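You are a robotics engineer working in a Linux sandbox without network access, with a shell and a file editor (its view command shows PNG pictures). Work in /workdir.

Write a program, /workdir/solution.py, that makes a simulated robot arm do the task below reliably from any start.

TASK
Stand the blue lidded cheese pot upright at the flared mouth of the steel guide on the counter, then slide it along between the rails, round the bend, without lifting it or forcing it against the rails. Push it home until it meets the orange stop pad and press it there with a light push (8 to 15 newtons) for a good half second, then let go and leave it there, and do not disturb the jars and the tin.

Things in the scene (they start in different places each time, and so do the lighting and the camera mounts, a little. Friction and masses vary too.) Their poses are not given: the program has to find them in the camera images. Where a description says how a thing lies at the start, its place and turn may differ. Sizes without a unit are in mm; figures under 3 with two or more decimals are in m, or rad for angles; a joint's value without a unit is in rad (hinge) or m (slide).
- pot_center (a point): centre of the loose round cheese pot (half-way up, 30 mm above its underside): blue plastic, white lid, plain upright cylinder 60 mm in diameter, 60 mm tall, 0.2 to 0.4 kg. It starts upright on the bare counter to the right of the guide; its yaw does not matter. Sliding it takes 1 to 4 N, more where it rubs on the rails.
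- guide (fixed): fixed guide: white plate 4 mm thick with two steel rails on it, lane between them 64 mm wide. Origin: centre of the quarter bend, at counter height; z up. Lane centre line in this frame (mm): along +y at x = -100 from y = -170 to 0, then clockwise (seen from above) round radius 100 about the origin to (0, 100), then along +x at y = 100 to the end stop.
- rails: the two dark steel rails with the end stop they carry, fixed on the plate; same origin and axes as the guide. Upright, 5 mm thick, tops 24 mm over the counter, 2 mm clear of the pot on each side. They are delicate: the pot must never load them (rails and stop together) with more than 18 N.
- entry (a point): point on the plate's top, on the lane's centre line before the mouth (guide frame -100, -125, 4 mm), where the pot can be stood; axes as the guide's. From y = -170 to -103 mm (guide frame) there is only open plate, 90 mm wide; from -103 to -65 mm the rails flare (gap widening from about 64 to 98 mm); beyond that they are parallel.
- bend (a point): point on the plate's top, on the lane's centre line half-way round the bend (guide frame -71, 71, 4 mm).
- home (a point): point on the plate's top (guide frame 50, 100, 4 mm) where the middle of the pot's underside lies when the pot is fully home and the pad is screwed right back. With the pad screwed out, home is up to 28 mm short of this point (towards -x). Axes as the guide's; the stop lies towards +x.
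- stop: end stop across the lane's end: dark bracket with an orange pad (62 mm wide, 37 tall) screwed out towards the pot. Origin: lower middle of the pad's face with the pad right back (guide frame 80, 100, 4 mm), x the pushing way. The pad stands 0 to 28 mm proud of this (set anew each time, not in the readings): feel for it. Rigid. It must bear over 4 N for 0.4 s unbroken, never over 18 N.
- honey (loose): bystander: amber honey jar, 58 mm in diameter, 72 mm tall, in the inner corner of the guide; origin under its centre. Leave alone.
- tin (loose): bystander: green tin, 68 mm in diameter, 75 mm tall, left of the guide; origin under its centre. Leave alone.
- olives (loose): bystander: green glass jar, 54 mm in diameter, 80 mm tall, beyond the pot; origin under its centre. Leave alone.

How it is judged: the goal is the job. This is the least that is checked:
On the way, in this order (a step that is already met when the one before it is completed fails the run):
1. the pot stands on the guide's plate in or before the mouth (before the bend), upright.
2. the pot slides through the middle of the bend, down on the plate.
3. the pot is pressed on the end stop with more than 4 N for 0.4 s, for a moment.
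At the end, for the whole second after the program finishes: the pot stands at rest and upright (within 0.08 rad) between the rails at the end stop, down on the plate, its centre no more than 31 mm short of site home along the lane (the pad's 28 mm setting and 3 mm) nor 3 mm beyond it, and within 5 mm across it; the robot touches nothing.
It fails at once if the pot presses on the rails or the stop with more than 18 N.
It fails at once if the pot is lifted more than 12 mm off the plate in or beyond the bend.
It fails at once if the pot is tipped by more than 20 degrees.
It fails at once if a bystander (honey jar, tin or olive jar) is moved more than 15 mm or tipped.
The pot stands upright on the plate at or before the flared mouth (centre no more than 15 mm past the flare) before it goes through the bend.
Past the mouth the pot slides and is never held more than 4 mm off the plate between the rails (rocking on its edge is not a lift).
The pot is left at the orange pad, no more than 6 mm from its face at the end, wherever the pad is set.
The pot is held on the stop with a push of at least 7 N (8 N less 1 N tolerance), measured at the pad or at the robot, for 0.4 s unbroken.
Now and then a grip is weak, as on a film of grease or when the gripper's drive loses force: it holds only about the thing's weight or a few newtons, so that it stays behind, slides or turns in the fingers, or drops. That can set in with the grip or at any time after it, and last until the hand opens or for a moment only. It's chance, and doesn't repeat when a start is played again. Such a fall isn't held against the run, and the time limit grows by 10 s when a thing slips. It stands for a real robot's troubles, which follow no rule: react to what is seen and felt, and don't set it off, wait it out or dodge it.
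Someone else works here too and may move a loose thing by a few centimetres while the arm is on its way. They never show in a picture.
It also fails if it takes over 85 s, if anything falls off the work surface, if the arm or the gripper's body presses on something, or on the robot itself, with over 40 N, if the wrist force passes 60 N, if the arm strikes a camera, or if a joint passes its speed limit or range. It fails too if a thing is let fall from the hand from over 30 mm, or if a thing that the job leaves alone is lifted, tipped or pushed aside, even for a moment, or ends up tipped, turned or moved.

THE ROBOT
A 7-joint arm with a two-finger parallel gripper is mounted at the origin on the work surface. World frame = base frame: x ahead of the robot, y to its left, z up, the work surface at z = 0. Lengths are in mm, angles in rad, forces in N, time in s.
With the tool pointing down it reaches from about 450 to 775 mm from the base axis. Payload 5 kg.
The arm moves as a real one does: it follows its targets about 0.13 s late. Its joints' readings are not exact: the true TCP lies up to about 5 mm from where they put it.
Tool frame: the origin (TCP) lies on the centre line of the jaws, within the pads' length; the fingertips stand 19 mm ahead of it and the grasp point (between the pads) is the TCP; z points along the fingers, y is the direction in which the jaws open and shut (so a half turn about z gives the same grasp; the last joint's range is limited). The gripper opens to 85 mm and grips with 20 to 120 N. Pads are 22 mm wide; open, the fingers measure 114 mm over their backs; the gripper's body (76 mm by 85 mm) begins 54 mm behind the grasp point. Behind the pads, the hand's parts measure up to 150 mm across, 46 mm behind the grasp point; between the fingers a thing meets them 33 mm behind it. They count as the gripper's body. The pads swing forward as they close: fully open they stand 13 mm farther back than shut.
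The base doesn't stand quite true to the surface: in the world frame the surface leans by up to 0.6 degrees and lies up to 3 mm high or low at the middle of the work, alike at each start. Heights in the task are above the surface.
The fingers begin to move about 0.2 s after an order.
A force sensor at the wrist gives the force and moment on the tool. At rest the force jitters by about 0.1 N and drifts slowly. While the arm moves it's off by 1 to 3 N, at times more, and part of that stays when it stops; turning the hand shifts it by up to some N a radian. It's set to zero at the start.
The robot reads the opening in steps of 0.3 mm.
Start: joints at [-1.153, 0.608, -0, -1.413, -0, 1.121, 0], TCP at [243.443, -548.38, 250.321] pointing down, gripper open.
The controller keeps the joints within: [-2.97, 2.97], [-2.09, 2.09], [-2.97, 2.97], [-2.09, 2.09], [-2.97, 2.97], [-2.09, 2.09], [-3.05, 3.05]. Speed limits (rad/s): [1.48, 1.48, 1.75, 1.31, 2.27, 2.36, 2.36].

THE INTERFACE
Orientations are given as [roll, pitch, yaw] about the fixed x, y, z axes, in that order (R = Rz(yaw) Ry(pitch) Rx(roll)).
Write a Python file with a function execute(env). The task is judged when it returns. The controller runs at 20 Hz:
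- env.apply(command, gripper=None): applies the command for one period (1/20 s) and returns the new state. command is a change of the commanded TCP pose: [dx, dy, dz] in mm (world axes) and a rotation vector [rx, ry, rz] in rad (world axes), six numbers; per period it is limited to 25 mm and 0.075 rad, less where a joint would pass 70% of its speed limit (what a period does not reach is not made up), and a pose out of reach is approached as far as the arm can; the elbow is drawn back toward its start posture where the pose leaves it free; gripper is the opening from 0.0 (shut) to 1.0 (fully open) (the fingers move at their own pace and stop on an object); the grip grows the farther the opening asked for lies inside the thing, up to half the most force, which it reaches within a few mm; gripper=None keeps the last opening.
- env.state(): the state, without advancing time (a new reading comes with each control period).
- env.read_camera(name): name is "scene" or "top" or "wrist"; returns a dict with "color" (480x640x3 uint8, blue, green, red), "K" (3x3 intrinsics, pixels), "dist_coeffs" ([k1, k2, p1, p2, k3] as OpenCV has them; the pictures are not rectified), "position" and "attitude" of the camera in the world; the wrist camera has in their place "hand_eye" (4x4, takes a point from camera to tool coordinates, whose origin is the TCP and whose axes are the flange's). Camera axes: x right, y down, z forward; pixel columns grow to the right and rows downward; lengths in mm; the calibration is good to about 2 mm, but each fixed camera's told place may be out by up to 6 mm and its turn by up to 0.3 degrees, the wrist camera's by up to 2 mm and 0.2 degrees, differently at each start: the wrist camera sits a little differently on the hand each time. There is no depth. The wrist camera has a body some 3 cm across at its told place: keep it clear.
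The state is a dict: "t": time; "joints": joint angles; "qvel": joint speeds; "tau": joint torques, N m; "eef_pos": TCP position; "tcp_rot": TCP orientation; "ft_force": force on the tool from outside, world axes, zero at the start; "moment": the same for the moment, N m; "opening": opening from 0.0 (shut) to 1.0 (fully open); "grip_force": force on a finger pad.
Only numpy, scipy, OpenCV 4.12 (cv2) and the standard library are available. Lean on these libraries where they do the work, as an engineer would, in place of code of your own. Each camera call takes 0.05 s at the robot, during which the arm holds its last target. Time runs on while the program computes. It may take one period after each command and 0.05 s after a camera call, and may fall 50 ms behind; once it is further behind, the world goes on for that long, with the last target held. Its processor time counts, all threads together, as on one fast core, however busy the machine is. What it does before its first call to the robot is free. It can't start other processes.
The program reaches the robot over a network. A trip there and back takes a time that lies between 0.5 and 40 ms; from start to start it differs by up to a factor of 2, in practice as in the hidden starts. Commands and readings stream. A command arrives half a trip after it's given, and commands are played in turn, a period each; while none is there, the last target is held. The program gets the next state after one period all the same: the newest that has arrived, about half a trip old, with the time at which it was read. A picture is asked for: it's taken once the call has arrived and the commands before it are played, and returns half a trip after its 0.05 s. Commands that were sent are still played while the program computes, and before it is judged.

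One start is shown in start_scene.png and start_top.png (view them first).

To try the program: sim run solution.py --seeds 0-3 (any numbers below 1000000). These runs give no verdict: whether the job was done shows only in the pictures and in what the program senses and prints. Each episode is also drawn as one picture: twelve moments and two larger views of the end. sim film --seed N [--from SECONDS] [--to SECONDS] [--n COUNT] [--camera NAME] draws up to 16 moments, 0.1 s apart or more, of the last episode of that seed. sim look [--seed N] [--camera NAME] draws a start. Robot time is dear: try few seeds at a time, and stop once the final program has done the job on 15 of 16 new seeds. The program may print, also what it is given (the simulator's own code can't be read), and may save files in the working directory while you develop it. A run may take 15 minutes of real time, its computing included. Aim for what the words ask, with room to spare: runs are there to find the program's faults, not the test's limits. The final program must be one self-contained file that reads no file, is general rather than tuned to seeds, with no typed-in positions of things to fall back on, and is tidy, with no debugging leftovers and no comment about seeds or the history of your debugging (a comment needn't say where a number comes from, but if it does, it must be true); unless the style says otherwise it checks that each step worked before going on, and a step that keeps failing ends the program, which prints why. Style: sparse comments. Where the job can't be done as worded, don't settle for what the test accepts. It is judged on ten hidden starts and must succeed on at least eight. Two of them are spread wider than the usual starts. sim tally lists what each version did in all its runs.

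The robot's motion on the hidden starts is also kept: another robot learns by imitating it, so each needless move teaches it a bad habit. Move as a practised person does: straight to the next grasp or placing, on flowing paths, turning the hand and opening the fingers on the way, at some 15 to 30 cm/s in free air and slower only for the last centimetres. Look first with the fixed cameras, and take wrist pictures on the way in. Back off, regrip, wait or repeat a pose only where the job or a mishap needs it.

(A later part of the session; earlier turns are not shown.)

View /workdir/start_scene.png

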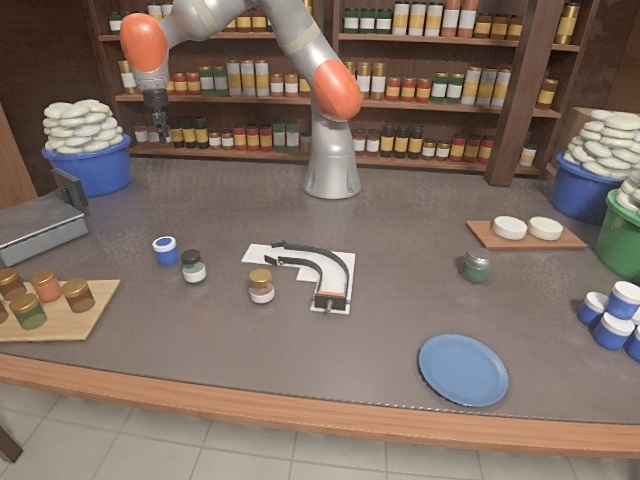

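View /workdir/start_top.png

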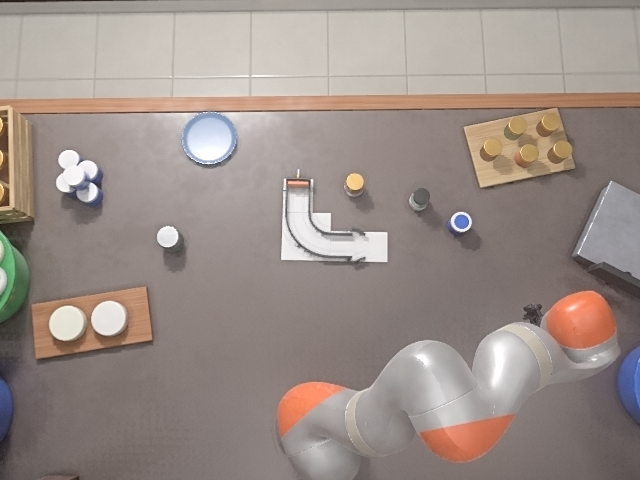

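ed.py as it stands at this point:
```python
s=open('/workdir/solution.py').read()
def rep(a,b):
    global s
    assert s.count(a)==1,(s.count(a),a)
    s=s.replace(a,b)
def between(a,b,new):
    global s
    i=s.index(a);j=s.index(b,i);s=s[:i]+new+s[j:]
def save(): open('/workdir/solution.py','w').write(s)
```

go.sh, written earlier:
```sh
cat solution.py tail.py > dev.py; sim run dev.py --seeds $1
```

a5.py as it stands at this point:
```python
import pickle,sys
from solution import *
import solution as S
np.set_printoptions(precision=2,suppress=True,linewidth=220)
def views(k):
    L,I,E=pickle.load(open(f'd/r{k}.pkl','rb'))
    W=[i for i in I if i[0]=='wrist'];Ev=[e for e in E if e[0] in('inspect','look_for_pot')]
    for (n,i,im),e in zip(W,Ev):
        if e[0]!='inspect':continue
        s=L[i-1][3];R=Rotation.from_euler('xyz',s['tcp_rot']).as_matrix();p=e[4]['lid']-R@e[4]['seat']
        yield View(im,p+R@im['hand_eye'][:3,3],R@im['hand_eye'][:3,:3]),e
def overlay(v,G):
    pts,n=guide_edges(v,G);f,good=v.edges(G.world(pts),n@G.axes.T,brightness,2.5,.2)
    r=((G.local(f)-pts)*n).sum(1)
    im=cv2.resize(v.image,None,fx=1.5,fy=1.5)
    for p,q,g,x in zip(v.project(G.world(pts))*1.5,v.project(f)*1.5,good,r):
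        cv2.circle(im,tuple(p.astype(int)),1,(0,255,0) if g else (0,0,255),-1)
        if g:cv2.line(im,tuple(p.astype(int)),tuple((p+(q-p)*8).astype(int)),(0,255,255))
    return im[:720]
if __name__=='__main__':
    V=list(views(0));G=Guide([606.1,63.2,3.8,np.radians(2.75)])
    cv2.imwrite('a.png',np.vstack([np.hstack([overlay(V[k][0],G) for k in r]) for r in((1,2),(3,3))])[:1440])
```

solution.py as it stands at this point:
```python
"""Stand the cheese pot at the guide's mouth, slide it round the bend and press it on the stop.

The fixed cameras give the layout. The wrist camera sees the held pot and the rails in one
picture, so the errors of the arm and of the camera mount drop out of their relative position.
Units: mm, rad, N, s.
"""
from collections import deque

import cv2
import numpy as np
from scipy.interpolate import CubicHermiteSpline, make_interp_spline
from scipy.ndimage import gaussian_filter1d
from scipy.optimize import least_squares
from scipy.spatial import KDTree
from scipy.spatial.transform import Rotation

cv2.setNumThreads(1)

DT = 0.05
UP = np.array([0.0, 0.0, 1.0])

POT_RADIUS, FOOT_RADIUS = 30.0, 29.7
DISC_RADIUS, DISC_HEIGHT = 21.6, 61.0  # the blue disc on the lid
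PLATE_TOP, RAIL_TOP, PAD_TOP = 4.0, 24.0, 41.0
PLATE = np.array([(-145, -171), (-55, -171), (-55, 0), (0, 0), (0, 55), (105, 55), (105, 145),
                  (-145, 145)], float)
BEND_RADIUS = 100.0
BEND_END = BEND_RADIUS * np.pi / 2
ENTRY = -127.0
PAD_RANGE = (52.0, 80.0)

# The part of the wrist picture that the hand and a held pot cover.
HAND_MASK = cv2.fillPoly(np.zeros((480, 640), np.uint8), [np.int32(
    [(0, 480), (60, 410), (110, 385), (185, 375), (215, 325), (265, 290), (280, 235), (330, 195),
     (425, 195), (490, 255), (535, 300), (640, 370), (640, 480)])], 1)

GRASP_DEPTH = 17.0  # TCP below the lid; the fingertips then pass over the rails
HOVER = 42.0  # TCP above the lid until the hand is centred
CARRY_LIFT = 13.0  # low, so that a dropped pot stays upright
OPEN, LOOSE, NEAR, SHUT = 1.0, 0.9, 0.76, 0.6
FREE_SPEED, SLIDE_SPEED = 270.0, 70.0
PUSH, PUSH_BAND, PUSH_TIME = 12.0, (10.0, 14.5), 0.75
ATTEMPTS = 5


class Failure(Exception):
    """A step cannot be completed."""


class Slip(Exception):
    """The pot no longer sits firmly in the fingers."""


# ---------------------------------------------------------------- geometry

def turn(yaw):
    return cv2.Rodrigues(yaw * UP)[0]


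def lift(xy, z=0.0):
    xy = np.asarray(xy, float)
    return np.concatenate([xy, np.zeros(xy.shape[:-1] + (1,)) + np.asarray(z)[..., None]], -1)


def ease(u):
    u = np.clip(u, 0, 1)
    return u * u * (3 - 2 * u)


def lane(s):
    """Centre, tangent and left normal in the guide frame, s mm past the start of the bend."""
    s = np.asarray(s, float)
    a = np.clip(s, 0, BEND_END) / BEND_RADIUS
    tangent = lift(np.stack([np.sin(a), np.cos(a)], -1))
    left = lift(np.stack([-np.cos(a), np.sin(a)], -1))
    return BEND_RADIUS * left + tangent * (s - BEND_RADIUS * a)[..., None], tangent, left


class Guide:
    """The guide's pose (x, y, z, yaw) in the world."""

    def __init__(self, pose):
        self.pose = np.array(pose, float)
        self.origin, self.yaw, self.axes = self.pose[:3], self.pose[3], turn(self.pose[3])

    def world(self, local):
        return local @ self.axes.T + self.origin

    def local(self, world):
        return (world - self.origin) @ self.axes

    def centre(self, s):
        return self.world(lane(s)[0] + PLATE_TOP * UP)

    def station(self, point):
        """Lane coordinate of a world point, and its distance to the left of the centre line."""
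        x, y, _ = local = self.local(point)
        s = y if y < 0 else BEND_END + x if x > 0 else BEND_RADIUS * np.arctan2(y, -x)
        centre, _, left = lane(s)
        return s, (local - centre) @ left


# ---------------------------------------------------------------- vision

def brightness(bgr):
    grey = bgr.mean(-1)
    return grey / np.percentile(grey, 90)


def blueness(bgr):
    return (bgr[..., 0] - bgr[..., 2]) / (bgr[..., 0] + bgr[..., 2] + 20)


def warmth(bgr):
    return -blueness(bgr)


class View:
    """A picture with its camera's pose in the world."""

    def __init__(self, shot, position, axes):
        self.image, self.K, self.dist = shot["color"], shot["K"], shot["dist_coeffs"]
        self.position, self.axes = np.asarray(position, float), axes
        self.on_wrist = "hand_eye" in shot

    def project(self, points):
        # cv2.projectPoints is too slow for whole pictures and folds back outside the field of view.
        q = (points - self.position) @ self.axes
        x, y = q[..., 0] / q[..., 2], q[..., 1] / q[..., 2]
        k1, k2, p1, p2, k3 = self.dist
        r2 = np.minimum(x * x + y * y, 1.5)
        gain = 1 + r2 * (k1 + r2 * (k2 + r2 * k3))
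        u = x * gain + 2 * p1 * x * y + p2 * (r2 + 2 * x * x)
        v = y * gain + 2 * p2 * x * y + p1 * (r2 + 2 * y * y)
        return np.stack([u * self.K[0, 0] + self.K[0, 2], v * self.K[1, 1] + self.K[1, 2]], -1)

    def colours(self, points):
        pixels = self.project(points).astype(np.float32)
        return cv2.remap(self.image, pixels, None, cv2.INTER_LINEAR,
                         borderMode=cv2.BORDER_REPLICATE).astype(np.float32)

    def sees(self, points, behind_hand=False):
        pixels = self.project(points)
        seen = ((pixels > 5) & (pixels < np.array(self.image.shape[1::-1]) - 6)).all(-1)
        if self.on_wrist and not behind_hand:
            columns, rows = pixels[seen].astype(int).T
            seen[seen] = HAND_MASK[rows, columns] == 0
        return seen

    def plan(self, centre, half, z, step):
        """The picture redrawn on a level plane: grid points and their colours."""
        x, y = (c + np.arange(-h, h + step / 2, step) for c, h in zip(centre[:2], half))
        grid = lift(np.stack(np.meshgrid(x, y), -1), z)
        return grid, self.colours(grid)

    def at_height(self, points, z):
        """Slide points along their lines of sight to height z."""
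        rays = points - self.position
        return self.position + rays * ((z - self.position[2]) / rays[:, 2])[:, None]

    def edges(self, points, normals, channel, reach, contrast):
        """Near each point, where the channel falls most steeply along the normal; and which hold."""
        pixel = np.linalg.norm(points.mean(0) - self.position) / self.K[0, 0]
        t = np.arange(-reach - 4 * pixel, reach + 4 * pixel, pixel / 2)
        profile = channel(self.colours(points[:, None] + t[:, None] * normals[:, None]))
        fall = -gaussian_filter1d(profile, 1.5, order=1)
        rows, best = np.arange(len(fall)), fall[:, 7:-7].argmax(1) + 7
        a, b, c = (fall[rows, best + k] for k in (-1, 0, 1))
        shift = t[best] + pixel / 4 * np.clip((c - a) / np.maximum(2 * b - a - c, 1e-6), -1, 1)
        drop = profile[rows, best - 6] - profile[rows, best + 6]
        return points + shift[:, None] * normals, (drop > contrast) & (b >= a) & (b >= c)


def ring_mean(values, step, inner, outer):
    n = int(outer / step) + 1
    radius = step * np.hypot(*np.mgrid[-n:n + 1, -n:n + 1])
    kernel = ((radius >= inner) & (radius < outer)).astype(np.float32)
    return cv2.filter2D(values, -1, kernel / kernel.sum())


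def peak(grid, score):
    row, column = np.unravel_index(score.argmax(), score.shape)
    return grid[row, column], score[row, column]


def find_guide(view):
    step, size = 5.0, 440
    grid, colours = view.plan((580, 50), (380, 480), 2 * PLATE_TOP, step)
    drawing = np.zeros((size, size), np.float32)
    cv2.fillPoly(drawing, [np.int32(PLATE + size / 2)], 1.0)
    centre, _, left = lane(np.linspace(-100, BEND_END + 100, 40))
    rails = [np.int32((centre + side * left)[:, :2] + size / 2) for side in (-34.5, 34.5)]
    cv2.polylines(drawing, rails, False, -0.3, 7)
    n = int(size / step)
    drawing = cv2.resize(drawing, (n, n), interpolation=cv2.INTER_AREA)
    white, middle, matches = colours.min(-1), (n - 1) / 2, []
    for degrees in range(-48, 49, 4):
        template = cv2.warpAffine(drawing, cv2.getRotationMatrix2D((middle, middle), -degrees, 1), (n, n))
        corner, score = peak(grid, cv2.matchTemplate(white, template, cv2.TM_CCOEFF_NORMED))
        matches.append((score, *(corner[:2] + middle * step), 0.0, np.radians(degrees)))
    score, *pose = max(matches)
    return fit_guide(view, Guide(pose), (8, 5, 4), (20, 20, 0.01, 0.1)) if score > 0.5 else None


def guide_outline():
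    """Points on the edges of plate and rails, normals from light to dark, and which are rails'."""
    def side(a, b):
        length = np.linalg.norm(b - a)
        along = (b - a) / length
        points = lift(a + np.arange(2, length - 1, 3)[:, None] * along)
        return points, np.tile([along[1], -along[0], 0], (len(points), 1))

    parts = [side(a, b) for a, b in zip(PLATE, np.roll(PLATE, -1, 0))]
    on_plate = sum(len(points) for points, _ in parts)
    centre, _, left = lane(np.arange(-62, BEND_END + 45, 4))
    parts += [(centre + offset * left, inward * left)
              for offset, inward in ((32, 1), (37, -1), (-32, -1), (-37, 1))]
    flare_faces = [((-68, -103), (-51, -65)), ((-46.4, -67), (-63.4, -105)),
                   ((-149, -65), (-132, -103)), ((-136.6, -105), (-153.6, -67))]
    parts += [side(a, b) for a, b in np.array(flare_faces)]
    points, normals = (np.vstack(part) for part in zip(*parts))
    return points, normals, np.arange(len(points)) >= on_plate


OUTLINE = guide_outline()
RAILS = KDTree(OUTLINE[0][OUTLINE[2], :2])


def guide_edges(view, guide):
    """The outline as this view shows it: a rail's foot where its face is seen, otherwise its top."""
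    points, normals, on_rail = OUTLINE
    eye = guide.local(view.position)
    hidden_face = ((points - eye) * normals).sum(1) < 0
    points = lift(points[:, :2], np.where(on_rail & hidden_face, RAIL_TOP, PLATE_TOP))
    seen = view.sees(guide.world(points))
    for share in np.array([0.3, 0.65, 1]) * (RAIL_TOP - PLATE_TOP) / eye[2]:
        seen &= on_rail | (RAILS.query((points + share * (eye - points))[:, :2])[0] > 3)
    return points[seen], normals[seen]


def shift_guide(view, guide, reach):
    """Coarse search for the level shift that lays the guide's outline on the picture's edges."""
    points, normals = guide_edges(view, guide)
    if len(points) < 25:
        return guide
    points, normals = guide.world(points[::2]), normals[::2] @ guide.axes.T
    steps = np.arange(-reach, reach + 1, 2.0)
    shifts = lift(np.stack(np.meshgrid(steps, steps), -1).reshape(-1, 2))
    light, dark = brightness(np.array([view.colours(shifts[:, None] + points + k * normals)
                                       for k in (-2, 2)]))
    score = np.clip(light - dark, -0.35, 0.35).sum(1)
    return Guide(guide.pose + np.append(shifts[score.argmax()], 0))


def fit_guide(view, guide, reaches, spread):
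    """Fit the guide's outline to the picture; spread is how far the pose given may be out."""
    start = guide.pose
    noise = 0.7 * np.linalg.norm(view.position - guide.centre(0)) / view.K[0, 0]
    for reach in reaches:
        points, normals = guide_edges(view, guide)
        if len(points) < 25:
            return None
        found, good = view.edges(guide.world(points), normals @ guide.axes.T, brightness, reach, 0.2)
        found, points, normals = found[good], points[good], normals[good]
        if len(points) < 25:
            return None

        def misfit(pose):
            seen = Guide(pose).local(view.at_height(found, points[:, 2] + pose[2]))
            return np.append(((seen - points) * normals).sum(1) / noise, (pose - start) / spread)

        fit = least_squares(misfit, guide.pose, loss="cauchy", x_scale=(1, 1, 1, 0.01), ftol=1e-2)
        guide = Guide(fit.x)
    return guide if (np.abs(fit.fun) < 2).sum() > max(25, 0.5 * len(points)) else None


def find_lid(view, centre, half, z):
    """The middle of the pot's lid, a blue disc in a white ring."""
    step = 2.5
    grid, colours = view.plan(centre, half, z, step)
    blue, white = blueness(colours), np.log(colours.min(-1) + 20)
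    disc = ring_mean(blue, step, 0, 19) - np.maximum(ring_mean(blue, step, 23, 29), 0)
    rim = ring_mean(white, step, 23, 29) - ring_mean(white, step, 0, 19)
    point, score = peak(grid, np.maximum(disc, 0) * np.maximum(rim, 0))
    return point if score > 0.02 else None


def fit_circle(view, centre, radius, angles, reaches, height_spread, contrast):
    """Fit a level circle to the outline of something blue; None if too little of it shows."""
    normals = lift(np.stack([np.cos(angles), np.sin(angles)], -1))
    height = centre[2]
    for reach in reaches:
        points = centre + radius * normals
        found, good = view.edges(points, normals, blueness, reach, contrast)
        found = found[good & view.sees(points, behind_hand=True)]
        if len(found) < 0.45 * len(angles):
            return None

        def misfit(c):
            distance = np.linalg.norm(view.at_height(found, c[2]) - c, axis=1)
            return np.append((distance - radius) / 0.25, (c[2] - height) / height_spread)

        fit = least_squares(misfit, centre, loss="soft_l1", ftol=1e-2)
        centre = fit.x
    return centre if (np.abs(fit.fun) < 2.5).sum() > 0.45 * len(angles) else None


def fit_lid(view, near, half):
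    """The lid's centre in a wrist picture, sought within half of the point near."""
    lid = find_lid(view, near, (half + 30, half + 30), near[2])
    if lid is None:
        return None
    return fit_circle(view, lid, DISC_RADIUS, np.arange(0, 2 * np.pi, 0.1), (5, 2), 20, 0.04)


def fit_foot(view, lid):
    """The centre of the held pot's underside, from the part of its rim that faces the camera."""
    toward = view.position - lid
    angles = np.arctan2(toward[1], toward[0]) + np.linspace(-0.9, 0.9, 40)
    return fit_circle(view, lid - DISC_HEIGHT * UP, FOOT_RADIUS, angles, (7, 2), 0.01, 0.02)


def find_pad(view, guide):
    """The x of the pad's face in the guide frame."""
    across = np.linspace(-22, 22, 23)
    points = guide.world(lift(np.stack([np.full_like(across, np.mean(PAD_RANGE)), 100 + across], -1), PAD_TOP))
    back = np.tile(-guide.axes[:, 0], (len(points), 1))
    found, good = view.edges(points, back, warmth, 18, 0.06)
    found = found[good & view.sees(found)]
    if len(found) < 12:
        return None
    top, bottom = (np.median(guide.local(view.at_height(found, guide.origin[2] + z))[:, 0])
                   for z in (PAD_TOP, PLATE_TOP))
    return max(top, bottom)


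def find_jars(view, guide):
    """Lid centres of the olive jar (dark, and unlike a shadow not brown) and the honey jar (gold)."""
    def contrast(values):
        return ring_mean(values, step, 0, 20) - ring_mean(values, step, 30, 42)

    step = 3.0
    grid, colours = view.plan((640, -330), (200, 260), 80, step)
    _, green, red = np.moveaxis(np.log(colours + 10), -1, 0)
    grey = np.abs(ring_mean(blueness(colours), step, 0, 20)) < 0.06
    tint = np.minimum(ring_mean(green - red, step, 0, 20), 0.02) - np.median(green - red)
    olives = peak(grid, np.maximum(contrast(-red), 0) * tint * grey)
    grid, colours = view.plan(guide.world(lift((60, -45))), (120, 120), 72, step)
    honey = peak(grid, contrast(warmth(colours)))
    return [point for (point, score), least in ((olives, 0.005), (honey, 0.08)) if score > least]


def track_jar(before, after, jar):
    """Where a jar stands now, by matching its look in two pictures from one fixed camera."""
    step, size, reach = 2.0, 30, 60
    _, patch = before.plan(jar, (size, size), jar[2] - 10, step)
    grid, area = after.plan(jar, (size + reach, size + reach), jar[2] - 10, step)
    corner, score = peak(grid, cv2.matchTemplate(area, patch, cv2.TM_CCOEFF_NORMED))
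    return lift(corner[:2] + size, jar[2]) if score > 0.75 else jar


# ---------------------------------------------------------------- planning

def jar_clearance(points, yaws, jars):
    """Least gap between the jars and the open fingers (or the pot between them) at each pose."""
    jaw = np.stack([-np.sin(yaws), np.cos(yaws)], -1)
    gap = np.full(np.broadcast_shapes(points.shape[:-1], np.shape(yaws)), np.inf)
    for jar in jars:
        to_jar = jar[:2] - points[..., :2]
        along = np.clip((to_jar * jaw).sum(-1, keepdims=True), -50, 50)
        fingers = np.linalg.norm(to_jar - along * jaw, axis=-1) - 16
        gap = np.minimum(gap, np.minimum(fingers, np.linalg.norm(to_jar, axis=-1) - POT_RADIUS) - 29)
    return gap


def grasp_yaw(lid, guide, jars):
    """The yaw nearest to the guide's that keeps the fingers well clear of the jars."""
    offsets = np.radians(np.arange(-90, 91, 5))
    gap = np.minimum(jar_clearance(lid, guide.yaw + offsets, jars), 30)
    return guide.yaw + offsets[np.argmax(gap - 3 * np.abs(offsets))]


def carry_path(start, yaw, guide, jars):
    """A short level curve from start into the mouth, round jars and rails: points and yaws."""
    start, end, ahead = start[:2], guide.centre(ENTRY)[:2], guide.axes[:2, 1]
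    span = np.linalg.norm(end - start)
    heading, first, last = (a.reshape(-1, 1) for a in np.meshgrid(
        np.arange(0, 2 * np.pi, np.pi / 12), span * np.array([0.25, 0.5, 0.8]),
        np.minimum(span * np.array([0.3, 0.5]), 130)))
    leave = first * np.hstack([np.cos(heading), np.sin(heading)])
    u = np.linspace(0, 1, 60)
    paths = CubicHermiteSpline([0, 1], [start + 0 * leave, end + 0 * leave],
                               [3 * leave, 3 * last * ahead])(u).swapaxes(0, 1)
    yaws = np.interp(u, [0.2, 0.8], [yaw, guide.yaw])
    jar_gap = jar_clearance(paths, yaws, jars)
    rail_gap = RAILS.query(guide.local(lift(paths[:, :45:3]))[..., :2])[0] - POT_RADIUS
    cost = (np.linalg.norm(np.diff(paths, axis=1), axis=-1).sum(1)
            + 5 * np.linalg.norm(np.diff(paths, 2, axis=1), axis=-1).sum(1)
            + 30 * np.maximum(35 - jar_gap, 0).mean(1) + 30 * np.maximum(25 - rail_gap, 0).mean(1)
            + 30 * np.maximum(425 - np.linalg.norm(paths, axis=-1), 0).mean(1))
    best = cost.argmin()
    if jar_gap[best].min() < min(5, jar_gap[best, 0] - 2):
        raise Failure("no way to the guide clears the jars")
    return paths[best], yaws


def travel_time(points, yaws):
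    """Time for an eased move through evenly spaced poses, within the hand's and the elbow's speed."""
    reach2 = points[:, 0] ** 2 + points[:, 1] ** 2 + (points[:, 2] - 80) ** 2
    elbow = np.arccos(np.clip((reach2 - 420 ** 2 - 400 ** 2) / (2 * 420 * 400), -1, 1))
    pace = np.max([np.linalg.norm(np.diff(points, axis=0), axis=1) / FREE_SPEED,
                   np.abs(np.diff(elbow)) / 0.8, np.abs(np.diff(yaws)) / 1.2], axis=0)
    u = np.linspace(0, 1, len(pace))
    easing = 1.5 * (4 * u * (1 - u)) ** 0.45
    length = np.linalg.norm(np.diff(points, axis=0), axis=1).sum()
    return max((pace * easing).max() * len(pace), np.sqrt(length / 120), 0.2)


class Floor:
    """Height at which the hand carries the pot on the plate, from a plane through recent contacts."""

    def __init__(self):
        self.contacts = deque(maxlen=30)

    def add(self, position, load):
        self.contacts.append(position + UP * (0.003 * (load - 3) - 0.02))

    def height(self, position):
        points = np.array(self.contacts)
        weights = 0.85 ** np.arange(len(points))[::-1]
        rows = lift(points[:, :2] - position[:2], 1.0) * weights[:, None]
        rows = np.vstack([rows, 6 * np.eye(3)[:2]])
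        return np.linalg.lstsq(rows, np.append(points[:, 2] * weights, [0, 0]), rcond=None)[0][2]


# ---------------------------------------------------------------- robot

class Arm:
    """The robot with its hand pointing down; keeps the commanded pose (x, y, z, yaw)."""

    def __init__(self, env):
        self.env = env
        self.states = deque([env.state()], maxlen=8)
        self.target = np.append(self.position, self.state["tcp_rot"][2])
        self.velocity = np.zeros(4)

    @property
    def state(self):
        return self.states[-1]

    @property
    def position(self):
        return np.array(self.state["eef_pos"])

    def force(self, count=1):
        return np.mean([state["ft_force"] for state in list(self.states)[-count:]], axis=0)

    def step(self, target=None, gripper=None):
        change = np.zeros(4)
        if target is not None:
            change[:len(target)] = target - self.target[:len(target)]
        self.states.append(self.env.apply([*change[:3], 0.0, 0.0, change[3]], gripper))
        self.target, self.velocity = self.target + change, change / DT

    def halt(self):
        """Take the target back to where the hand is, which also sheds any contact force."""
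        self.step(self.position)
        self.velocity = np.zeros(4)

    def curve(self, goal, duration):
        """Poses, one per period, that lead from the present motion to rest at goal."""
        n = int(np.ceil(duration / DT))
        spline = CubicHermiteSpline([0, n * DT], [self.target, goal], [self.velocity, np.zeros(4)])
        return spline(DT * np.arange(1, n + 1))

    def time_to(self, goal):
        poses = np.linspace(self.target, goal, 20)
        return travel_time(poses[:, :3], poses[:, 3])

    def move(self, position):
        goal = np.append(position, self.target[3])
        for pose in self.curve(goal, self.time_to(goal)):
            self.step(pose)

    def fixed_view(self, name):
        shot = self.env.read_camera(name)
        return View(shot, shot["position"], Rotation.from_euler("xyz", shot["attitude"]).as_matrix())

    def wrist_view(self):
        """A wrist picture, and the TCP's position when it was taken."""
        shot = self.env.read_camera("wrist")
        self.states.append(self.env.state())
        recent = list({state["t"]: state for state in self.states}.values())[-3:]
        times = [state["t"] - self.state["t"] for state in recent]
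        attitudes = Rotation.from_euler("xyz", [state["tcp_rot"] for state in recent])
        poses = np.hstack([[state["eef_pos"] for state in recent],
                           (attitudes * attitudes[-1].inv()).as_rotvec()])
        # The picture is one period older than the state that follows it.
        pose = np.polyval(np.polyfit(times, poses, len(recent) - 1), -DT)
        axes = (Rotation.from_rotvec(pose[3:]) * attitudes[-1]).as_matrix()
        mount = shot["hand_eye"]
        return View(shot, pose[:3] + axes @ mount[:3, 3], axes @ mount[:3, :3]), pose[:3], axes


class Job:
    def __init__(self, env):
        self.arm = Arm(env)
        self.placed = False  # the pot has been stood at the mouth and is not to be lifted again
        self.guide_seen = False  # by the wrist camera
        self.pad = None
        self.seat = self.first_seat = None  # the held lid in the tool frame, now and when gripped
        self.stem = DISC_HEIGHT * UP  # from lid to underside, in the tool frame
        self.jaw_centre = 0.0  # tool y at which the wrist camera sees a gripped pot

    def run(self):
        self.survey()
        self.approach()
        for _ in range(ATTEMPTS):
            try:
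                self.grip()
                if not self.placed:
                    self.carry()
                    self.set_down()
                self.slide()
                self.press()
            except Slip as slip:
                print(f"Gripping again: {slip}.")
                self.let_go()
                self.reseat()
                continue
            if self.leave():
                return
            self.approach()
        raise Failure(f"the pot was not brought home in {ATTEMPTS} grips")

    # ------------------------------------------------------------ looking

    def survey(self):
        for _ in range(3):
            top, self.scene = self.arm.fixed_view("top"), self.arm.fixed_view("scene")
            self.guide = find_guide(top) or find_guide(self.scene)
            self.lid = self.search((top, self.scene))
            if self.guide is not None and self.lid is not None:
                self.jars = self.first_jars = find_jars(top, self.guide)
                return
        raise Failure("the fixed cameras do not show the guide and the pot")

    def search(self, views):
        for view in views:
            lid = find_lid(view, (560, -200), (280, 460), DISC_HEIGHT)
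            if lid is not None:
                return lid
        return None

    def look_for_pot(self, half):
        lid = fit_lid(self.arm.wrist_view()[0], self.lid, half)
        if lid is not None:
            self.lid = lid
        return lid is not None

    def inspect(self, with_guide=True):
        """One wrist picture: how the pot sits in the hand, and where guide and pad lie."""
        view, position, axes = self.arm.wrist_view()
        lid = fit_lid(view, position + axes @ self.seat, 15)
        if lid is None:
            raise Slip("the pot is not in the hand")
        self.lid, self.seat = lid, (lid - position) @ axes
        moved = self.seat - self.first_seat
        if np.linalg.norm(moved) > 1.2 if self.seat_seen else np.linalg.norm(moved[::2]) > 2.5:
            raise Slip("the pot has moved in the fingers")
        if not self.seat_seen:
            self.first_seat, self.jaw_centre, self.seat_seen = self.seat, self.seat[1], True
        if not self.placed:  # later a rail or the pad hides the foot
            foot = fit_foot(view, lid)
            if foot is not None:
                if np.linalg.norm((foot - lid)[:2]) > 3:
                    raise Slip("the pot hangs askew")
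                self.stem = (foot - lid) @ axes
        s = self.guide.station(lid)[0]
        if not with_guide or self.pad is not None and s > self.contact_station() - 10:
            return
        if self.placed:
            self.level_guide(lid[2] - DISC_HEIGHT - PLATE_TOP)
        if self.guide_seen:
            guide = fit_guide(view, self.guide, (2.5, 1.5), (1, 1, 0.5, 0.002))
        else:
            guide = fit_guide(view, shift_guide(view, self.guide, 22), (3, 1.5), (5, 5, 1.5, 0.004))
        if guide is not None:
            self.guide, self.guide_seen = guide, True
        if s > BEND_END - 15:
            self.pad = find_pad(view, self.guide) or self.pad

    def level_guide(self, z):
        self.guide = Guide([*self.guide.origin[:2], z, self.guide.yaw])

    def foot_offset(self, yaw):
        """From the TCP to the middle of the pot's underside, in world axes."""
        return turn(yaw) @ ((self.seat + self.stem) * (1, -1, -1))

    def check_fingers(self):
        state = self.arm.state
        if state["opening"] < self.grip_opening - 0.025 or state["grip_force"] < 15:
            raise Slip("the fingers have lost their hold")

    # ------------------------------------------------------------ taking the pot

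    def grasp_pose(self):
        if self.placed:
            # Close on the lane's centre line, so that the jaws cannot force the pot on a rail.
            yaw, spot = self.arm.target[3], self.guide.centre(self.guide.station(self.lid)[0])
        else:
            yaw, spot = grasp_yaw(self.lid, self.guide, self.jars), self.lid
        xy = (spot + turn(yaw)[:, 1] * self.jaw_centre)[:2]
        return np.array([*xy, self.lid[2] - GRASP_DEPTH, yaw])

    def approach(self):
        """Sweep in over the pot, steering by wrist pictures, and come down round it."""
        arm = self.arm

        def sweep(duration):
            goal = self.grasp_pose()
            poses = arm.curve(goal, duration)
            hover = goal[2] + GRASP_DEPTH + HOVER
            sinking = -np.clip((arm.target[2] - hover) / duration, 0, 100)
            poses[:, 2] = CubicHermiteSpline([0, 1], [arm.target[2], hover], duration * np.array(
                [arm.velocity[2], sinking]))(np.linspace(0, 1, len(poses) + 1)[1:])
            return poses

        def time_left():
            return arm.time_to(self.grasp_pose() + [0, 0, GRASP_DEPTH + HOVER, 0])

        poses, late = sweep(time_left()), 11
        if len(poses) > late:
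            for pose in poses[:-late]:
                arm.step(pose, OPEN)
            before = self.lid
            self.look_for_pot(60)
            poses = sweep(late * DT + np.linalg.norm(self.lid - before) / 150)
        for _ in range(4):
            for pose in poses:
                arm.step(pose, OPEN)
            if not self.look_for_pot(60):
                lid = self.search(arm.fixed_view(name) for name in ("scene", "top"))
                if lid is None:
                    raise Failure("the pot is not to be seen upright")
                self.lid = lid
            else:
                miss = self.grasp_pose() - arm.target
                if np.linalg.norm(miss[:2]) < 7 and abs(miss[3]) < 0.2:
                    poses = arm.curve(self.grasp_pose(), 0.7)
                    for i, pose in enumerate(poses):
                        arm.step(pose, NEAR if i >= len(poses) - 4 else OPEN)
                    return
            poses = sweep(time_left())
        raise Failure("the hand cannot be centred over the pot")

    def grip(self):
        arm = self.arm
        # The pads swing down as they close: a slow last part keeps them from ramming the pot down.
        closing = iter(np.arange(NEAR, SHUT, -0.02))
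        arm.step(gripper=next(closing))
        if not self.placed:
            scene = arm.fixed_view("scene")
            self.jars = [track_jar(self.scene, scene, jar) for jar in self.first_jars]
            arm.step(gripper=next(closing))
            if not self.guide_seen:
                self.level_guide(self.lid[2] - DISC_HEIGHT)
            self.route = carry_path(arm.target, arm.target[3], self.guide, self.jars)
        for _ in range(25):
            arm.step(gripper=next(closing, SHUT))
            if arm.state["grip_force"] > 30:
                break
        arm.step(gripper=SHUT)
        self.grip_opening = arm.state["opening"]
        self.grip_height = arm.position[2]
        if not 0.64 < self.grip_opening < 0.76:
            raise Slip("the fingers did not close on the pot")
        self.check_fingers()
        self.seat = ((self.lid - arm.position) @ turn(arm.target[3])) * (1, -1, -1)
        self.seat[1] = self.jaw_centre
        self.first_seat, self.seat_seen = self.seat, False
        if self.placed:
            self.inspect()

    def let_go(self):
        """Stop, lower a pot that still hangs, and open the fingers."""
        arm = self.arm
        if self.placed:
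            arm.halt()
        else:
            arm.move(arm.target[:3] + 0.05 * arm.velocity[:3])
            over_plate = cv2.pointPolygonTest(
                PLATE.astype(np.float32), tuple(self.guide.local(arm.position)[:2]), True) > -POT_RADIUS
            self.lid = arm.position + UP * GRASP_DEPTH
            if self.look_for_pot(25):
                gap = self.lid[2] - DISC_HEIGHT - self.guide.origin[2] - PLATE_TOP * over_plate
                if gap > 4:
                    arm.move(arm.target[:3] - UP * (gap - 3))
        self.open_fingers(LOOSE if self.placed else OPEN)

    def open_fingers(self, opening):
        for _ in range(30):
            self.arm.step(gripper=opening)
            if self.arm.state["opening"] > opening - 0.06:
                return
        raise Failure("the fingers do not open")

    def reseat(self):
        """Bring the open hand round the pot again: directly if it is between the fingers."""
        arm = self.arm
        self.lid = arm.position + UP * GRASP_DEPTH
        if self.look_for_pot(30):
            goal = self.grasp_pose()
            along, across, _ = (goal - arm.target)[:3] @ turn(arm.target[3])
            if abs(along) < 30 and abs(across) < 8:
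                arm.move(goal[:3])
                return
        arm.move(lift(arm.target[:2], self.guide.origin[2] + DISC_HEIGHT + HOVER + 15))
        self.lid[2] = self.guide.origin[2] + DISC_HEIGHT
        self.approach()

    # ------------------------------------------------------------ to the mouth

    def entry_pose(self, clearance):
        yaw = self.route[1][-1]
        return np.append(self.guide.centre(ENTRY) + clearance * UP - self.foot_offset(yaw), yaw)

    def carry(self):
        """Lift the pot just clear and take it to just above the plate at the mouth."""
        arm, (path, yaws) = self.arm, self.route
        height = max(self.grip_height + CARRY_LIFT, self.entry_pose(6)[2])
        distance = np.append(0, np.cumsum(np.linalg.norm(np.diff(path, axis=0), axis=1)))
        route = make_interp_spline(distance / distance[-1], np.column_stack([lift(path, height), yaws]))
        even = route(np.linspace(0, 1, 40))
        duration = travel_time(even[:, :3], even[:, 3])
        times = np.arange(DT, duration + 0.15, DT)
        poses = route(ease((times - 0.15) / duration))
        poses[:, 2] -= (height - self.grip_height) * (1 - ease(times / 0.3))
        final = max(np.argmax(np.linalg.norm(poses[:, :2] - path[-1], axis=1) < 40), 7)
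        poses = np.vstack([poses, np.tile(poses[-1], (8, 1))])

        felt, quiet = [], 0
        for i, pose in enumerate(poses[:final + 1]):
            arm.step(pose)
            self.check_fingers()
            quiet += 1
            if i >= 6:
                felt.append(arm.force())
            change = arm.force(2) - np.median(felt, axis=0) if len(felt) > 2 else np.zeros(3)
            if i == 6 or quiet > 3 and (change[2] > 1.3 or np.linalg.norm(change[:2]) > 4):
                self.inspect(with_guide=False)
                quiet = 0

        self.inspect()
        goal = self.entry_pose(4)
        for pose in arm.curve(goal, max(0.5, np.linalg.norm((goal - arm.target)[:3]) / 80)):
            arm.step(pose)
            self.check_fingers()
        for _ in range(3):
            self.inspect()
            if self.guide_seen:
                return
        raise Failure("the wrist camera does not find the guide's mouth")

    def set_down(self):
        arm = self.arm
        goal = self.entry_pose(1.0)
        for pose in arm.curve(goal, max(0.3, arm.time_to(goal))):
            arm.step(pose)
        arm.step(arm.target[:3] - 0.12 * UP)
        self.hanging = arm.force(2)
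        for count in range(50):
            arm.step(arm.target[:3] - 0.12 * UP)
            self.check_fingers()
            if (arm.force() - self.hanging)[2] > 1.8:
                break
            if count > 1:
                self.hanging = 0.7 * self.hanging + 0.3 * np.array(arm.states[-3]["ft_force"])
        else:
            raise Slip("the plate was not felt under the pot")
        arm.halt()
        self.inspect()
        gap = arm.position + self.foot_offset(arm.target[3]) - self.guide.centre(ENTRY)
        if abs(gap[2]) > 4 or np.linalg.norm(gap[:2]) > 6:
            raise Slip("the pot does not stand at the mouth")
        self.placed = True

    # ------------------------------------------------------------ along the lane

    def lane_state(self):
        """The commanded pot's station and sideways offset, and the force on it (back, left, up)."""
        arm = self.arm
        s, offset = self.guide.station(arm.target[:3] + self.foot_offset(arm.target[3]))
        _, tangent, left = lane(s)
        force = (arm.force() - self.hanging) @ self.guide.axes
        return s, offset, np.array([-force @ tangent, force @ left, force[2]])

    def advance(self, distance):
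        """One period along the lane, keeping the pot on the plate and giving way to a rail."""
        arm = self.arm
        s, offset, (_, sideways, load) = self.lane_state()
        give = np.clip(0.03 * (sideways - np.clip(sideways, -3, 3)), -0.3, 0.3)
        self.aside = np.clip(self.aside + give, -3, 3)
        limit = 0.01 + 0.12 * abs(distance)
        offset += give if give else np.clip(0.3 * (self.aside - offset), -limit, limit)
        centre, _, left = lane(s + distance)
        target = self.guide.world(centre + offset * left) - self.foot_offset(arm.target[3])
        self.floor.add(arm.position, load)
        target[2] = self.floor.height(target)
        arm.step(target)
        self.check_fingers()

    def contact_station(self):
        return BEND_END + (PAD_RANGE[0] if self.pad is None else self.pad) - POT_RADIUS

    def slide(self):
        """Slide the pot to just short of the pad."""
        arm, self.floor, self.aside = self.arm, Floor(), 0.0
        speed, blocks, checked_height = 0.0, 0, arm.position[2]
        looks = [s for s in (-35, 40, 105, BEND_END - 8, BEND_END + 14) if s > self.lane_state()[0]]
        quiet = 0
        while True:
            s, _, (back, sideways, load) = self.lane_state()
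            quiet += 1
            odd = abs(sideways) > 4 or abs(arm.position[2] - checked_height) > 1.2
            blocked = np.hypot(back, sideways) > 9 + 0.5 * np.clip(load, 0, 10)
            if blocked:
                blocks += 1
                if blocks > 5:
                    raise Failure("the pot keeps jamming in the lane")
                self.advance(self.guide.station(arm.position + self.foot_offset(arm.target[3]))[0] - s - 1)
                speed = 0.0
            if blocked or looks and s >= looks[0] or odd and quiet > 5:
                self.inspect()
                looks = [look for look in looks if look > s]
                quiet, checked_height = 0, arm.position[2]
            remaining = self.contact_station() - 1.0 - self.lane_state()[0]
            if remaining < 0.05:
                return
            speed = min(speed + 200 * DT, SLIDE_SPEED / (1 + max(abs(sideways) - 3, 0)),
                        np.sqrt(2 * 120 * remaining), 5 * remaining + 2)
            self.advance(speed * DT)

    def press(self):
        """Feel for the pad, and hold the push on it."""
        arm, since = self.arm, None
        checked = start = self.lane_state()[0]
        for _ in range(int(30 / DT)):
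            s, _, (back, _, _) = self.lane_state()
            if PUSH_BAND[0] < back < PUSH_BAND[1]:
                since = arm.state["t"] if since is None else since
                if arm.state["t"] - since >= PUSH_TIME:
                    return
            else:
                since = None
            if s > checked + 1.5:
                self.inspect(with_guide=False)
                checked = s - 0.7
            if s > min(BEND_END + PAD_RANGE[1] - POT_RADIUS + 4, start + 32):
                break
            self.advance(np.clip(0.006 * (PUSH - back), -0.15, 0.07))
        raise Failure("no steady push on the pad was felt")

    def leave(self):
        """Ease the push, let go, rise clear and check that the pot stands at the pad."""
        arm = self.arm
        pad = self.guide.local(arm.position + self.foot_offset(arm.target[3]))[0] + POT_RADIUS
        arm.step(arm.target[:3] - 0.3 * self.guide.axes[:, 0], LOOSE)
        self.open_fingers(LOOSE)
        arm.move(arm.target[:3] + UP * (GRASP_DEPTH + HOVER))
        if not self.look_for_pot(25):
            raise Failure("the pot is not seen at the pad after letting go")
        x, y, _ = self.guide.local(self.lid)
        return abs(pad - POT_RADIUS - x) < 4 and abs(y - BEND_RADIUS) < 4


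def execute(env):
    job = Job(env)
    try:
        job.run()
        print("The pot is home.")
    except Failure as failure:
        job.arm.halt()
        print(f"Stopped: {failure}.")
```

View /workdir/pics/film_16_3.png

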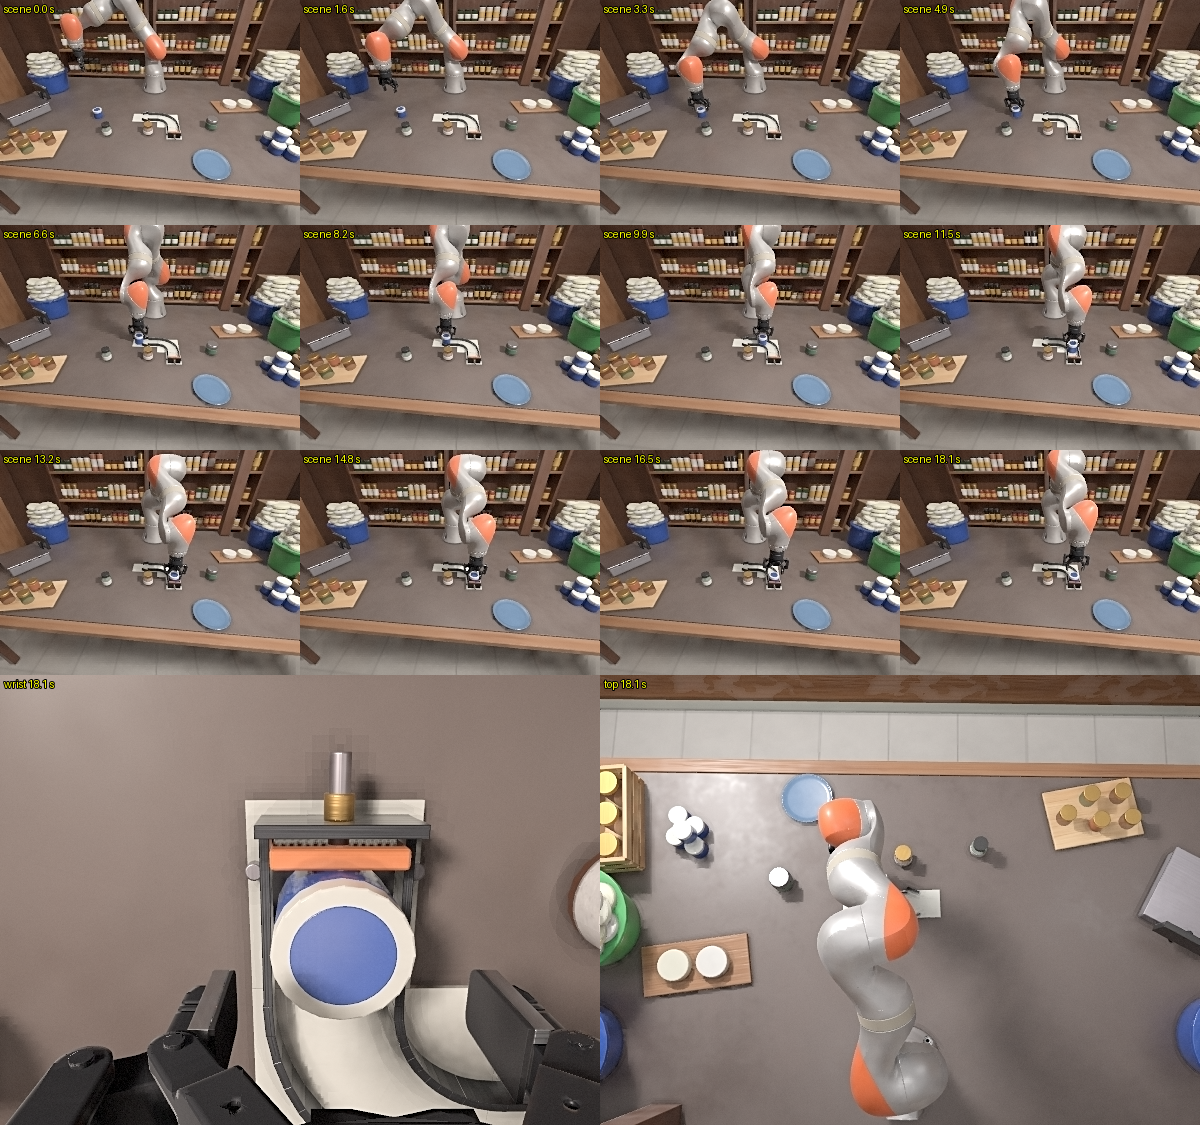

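```bash
cd /workdir; python3 - <<'E'
from ed import *
rep('(105, 55), (105, 145)','(106, 55), (106, 145)')
rep('0.003 * (load - 3) - 0.02','0.006 * (load - 3) - 0.02')
rep('def advance(self, distance):','def advance(self, distance, height=None):')
rep('target[2] = self.floor.height(target)','target[2] = self.floor.height(target) if height is None else height')
rep('''        checked = start = self.lane_state()[0]
''','''        checked = start = self.lane_state()[0]
        level = arm.target[2]
''')
rep('s, _, (back, _, _) = self.lane_state()','s, _, (back, _, load) = self.lane_state()')
rep('''            self.advance(np.clip(0.006 * (PUSH - back), -0.15, 0.07))
''','''            # Keep the load on the plate small, so that its friction takes none of the push.
            height = np.clip(arm.target[2] + 0.004 * (load - 2), level - 0.5, level + 0.7)
            self.advance(np.clip(0.012 * (PUSH - back), -0.2, 0.11), height)
''')
rep('if s > checked + 1.5:','if s > checked + 2.5 and since is None:')
rep('checked = s - 0.7','checked = s - 1.5')
rep('if s > BEND_END - 15:','if s > BEND_END - 20:')
rep('''        looks = [s for s in (-35, 40, 105, BEND_END - 8, BEND_END + 14) if s > self.lane_state()[0]]
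        quiet = 0
''','''        quiet, seen_at = 0, self.lane_state()[0]
''')
rep('''            if blocked or looks and s >= looks[0] or odd and quiet > 5:
                self.inspect()
                looks = [look for look in looks if look > s]
                quiet, checked_height = 0, arm.position[2]
''','''            looks = (-35, 40, 100, BEND_END - 3, self.contact_station() - 18)
            due = any(seen_at < look <= s for look in looks) and (s > seen_at + 10 or self.pad is None)
            if blocked or due or odd and quiet > 5:
                self.inspect()
                quiet, seen_at, checked_height = 0, s, arm.position[2]
''')
rep('''            if remaining < 0.05:''','''            if remaining < 0.1:''')
rep('5 * remaining + 2)','6 * remaining + 2)')
save()
E
cat > summ.py <<'E'
import pickle,sys,numpy as np
from solution import Guide,lane
np.set_printoptions(precision=1,suppress=True,linewidth=220)
for k in range(int(sys.argv[1]),int(sys.argv[2])+1):
    L,I,E=pickle.load(open(f'd/r{k}.pkl','rb'))
    last=E[-1][4]
    if 'hanging' not in last: print(k,'no set down');continue
    G=Guide(last['guide']);h=last['hanging'];rows={}
    for ph,d,g,s in L:
        if ph in('slide','press','set_down'):
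            _,t,l=lane(G.station(s['eef_pos'])[0]);f=(s['ft_force']-h)@G.axes
            rows.setdefault(ph,[]).append((-f@t,f@l,f[2]))
    sl=np.array(rows.get('slide',[[0,0,0]]));pr=np.array(rows.get('press',[[0,0,0]]));sd=np.array(rows['set_down'])
    gs=np.array([e[4]['guide'] for e in E if e[0]=='inspect'][2:-1])
    print(k,'g',G.pose*[1,1,1,57.3],'spread',np.ptp(gs,axis=0)*[1,1,1,57.3],'| touch %d steps %.0fN'%(len(sd),sd[:,2].max()),'| back %.1f side %.1f load'%(sl[:,0].max(),abs(sl[:,1]).max()),np.percentile(sl[:,2],[0,50,100]),
      '| pad',last.get('pad',np.array(0)).round(1),'free',int((pr[:,0]<pr[0,0]+1.5).sum()),'n',len(pr),'max %.1f'%pr[:,0].max(),'end',pr[-1],'| lid',G.local(last['lid'])[:2],'pics',len(I))
E
sh go.sh 0-2; sh go.sh 4-7; python3 summ.py 1 8
```

```text
seed 0: ran (18.31 s, 0.11 s of it while the program computed)
  peaks (forces smoothed over 0.04 s; joint_speed as a share of its limit): {'wrist_N': 23.1, 'joint_speed': 0.45}
  printed:
    log 2
    The pot is home.
seed 1: ran (19.44 s)
  peaks (forces smoothed over 0.04 s; joint_speed as a share of its limit): {'wrist_N': 17.93, 'joint_speed': 0.43}
  printed:
    log 2
    The pot is home.
seed 2: ran (13.27 s)
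  peaks (forces smoothed over 0.04 s; joint_speed as a share of its limit): {'wrist_N': 31.18, 'joint_speed': 0.42}; upsets: ['pot was moved 19 mm at 1.0 s']
  printed:
    log 2
    Stopped: the pot keeps jamming in the lane.
seed 0 drawn, picture: /workdir/pics/film_19_0.png
seed 1 drawn, picture: /workdir/pics/film_19_1.png
seed 2 drawn, picture: /workdir/pics/film_19_2.png
3 run
seed 4: ran (23.31 s)
  peaks (forces smoothed over 0.04 s; joint_speed as a share of its limit): {'wrist_N': 15.69, 'joint_speed': 0.22}
  printed:
    log 3
    Gripping again: the pot is not in the hand.
    Gripping again: the pot is not in the hand.
    Gripping again: the pot is not in the hand.
    Gripping again: the pot is not in the hand.
    Gripping again: the pot is not in the hand.
    Stopped: the pot was not brought home in 5 grips.
seed 5: ran (18.82 s)
  peaks (forces smoothed over 0.04 s; joint_speed as a share of its limit): {'wrist_N': 23.84, 'joint_speed': 0.39}
  printed:
    log 3
    The pot is home.
seed 6: ran (16.73 s)
  peaks (forces smoothed over 0.04 s; joint_speed as a share of its limit): {'wrist_N': 23.02, 'joint_speed': 0.58}
  printed:
    log 3
    Gripping again: the pot is not in the hand.
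    Gripping again: the pot is not in the hand.
    Gripping again: the pot is not in the hand.
    Gripping again: the pot is not in the hand.
    Gripping again: the pot is not in the hand.
    Stopped: the pot was not brought home in 5 grips.
seed 7: ran (17.39 s)
  peaks (forces smoothed over 0.04 s; joint_speed as a share of its limit): {'wrist_N': 12.97, 'joint_speed': 0.42}
  printed:
    log 3
    The pot is home.
seed 4 drawn, picture: /workdir/pics/film_23_4.png
seed 5 drawn, picture: /workdir/pics/film_23_5.png
seed 6 drawn, picture: /workdir/pics/film_23_6.png
seed 7 drawn, picture: /workdir/pics/film_23_7.png
4 run
1 g [607.5  62.9   4.5   2.8] spread [1.5 0.6 1.3 0.3] | touch 23 steps 10N | back 3.5 side 1.2 load [2.5 5.6 8.7] | pad 76.0 free 18 n 51 max 11.4 end [11.3 -0.7 12. ] | lid [45.3 99.9] pics 16
2 g [591.  -21.    3.7 -11.4] spread [1.  4.5 3.8 0.1] | touch 15 steps 10N | back 14.7 side 14.8 load [ 2.9  4.4 27.2] | pad 0 free 1 n 1 max 0.0 end [0 0 0] | lid [-92.1  49.9] pics 20
3 no set down
Traceback (most recent call last):
  File "/workdir/summ.py", line 5, in <module>
    L,I,E=pickle.load(open(f'd/r{k}.pkl','rb'))
                      ~~~~^^^^^^^^^^^^^^^^^^^^
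FileNotFoundError: [Errno 2] No such file or directory: 'd/r4.pkl'
```

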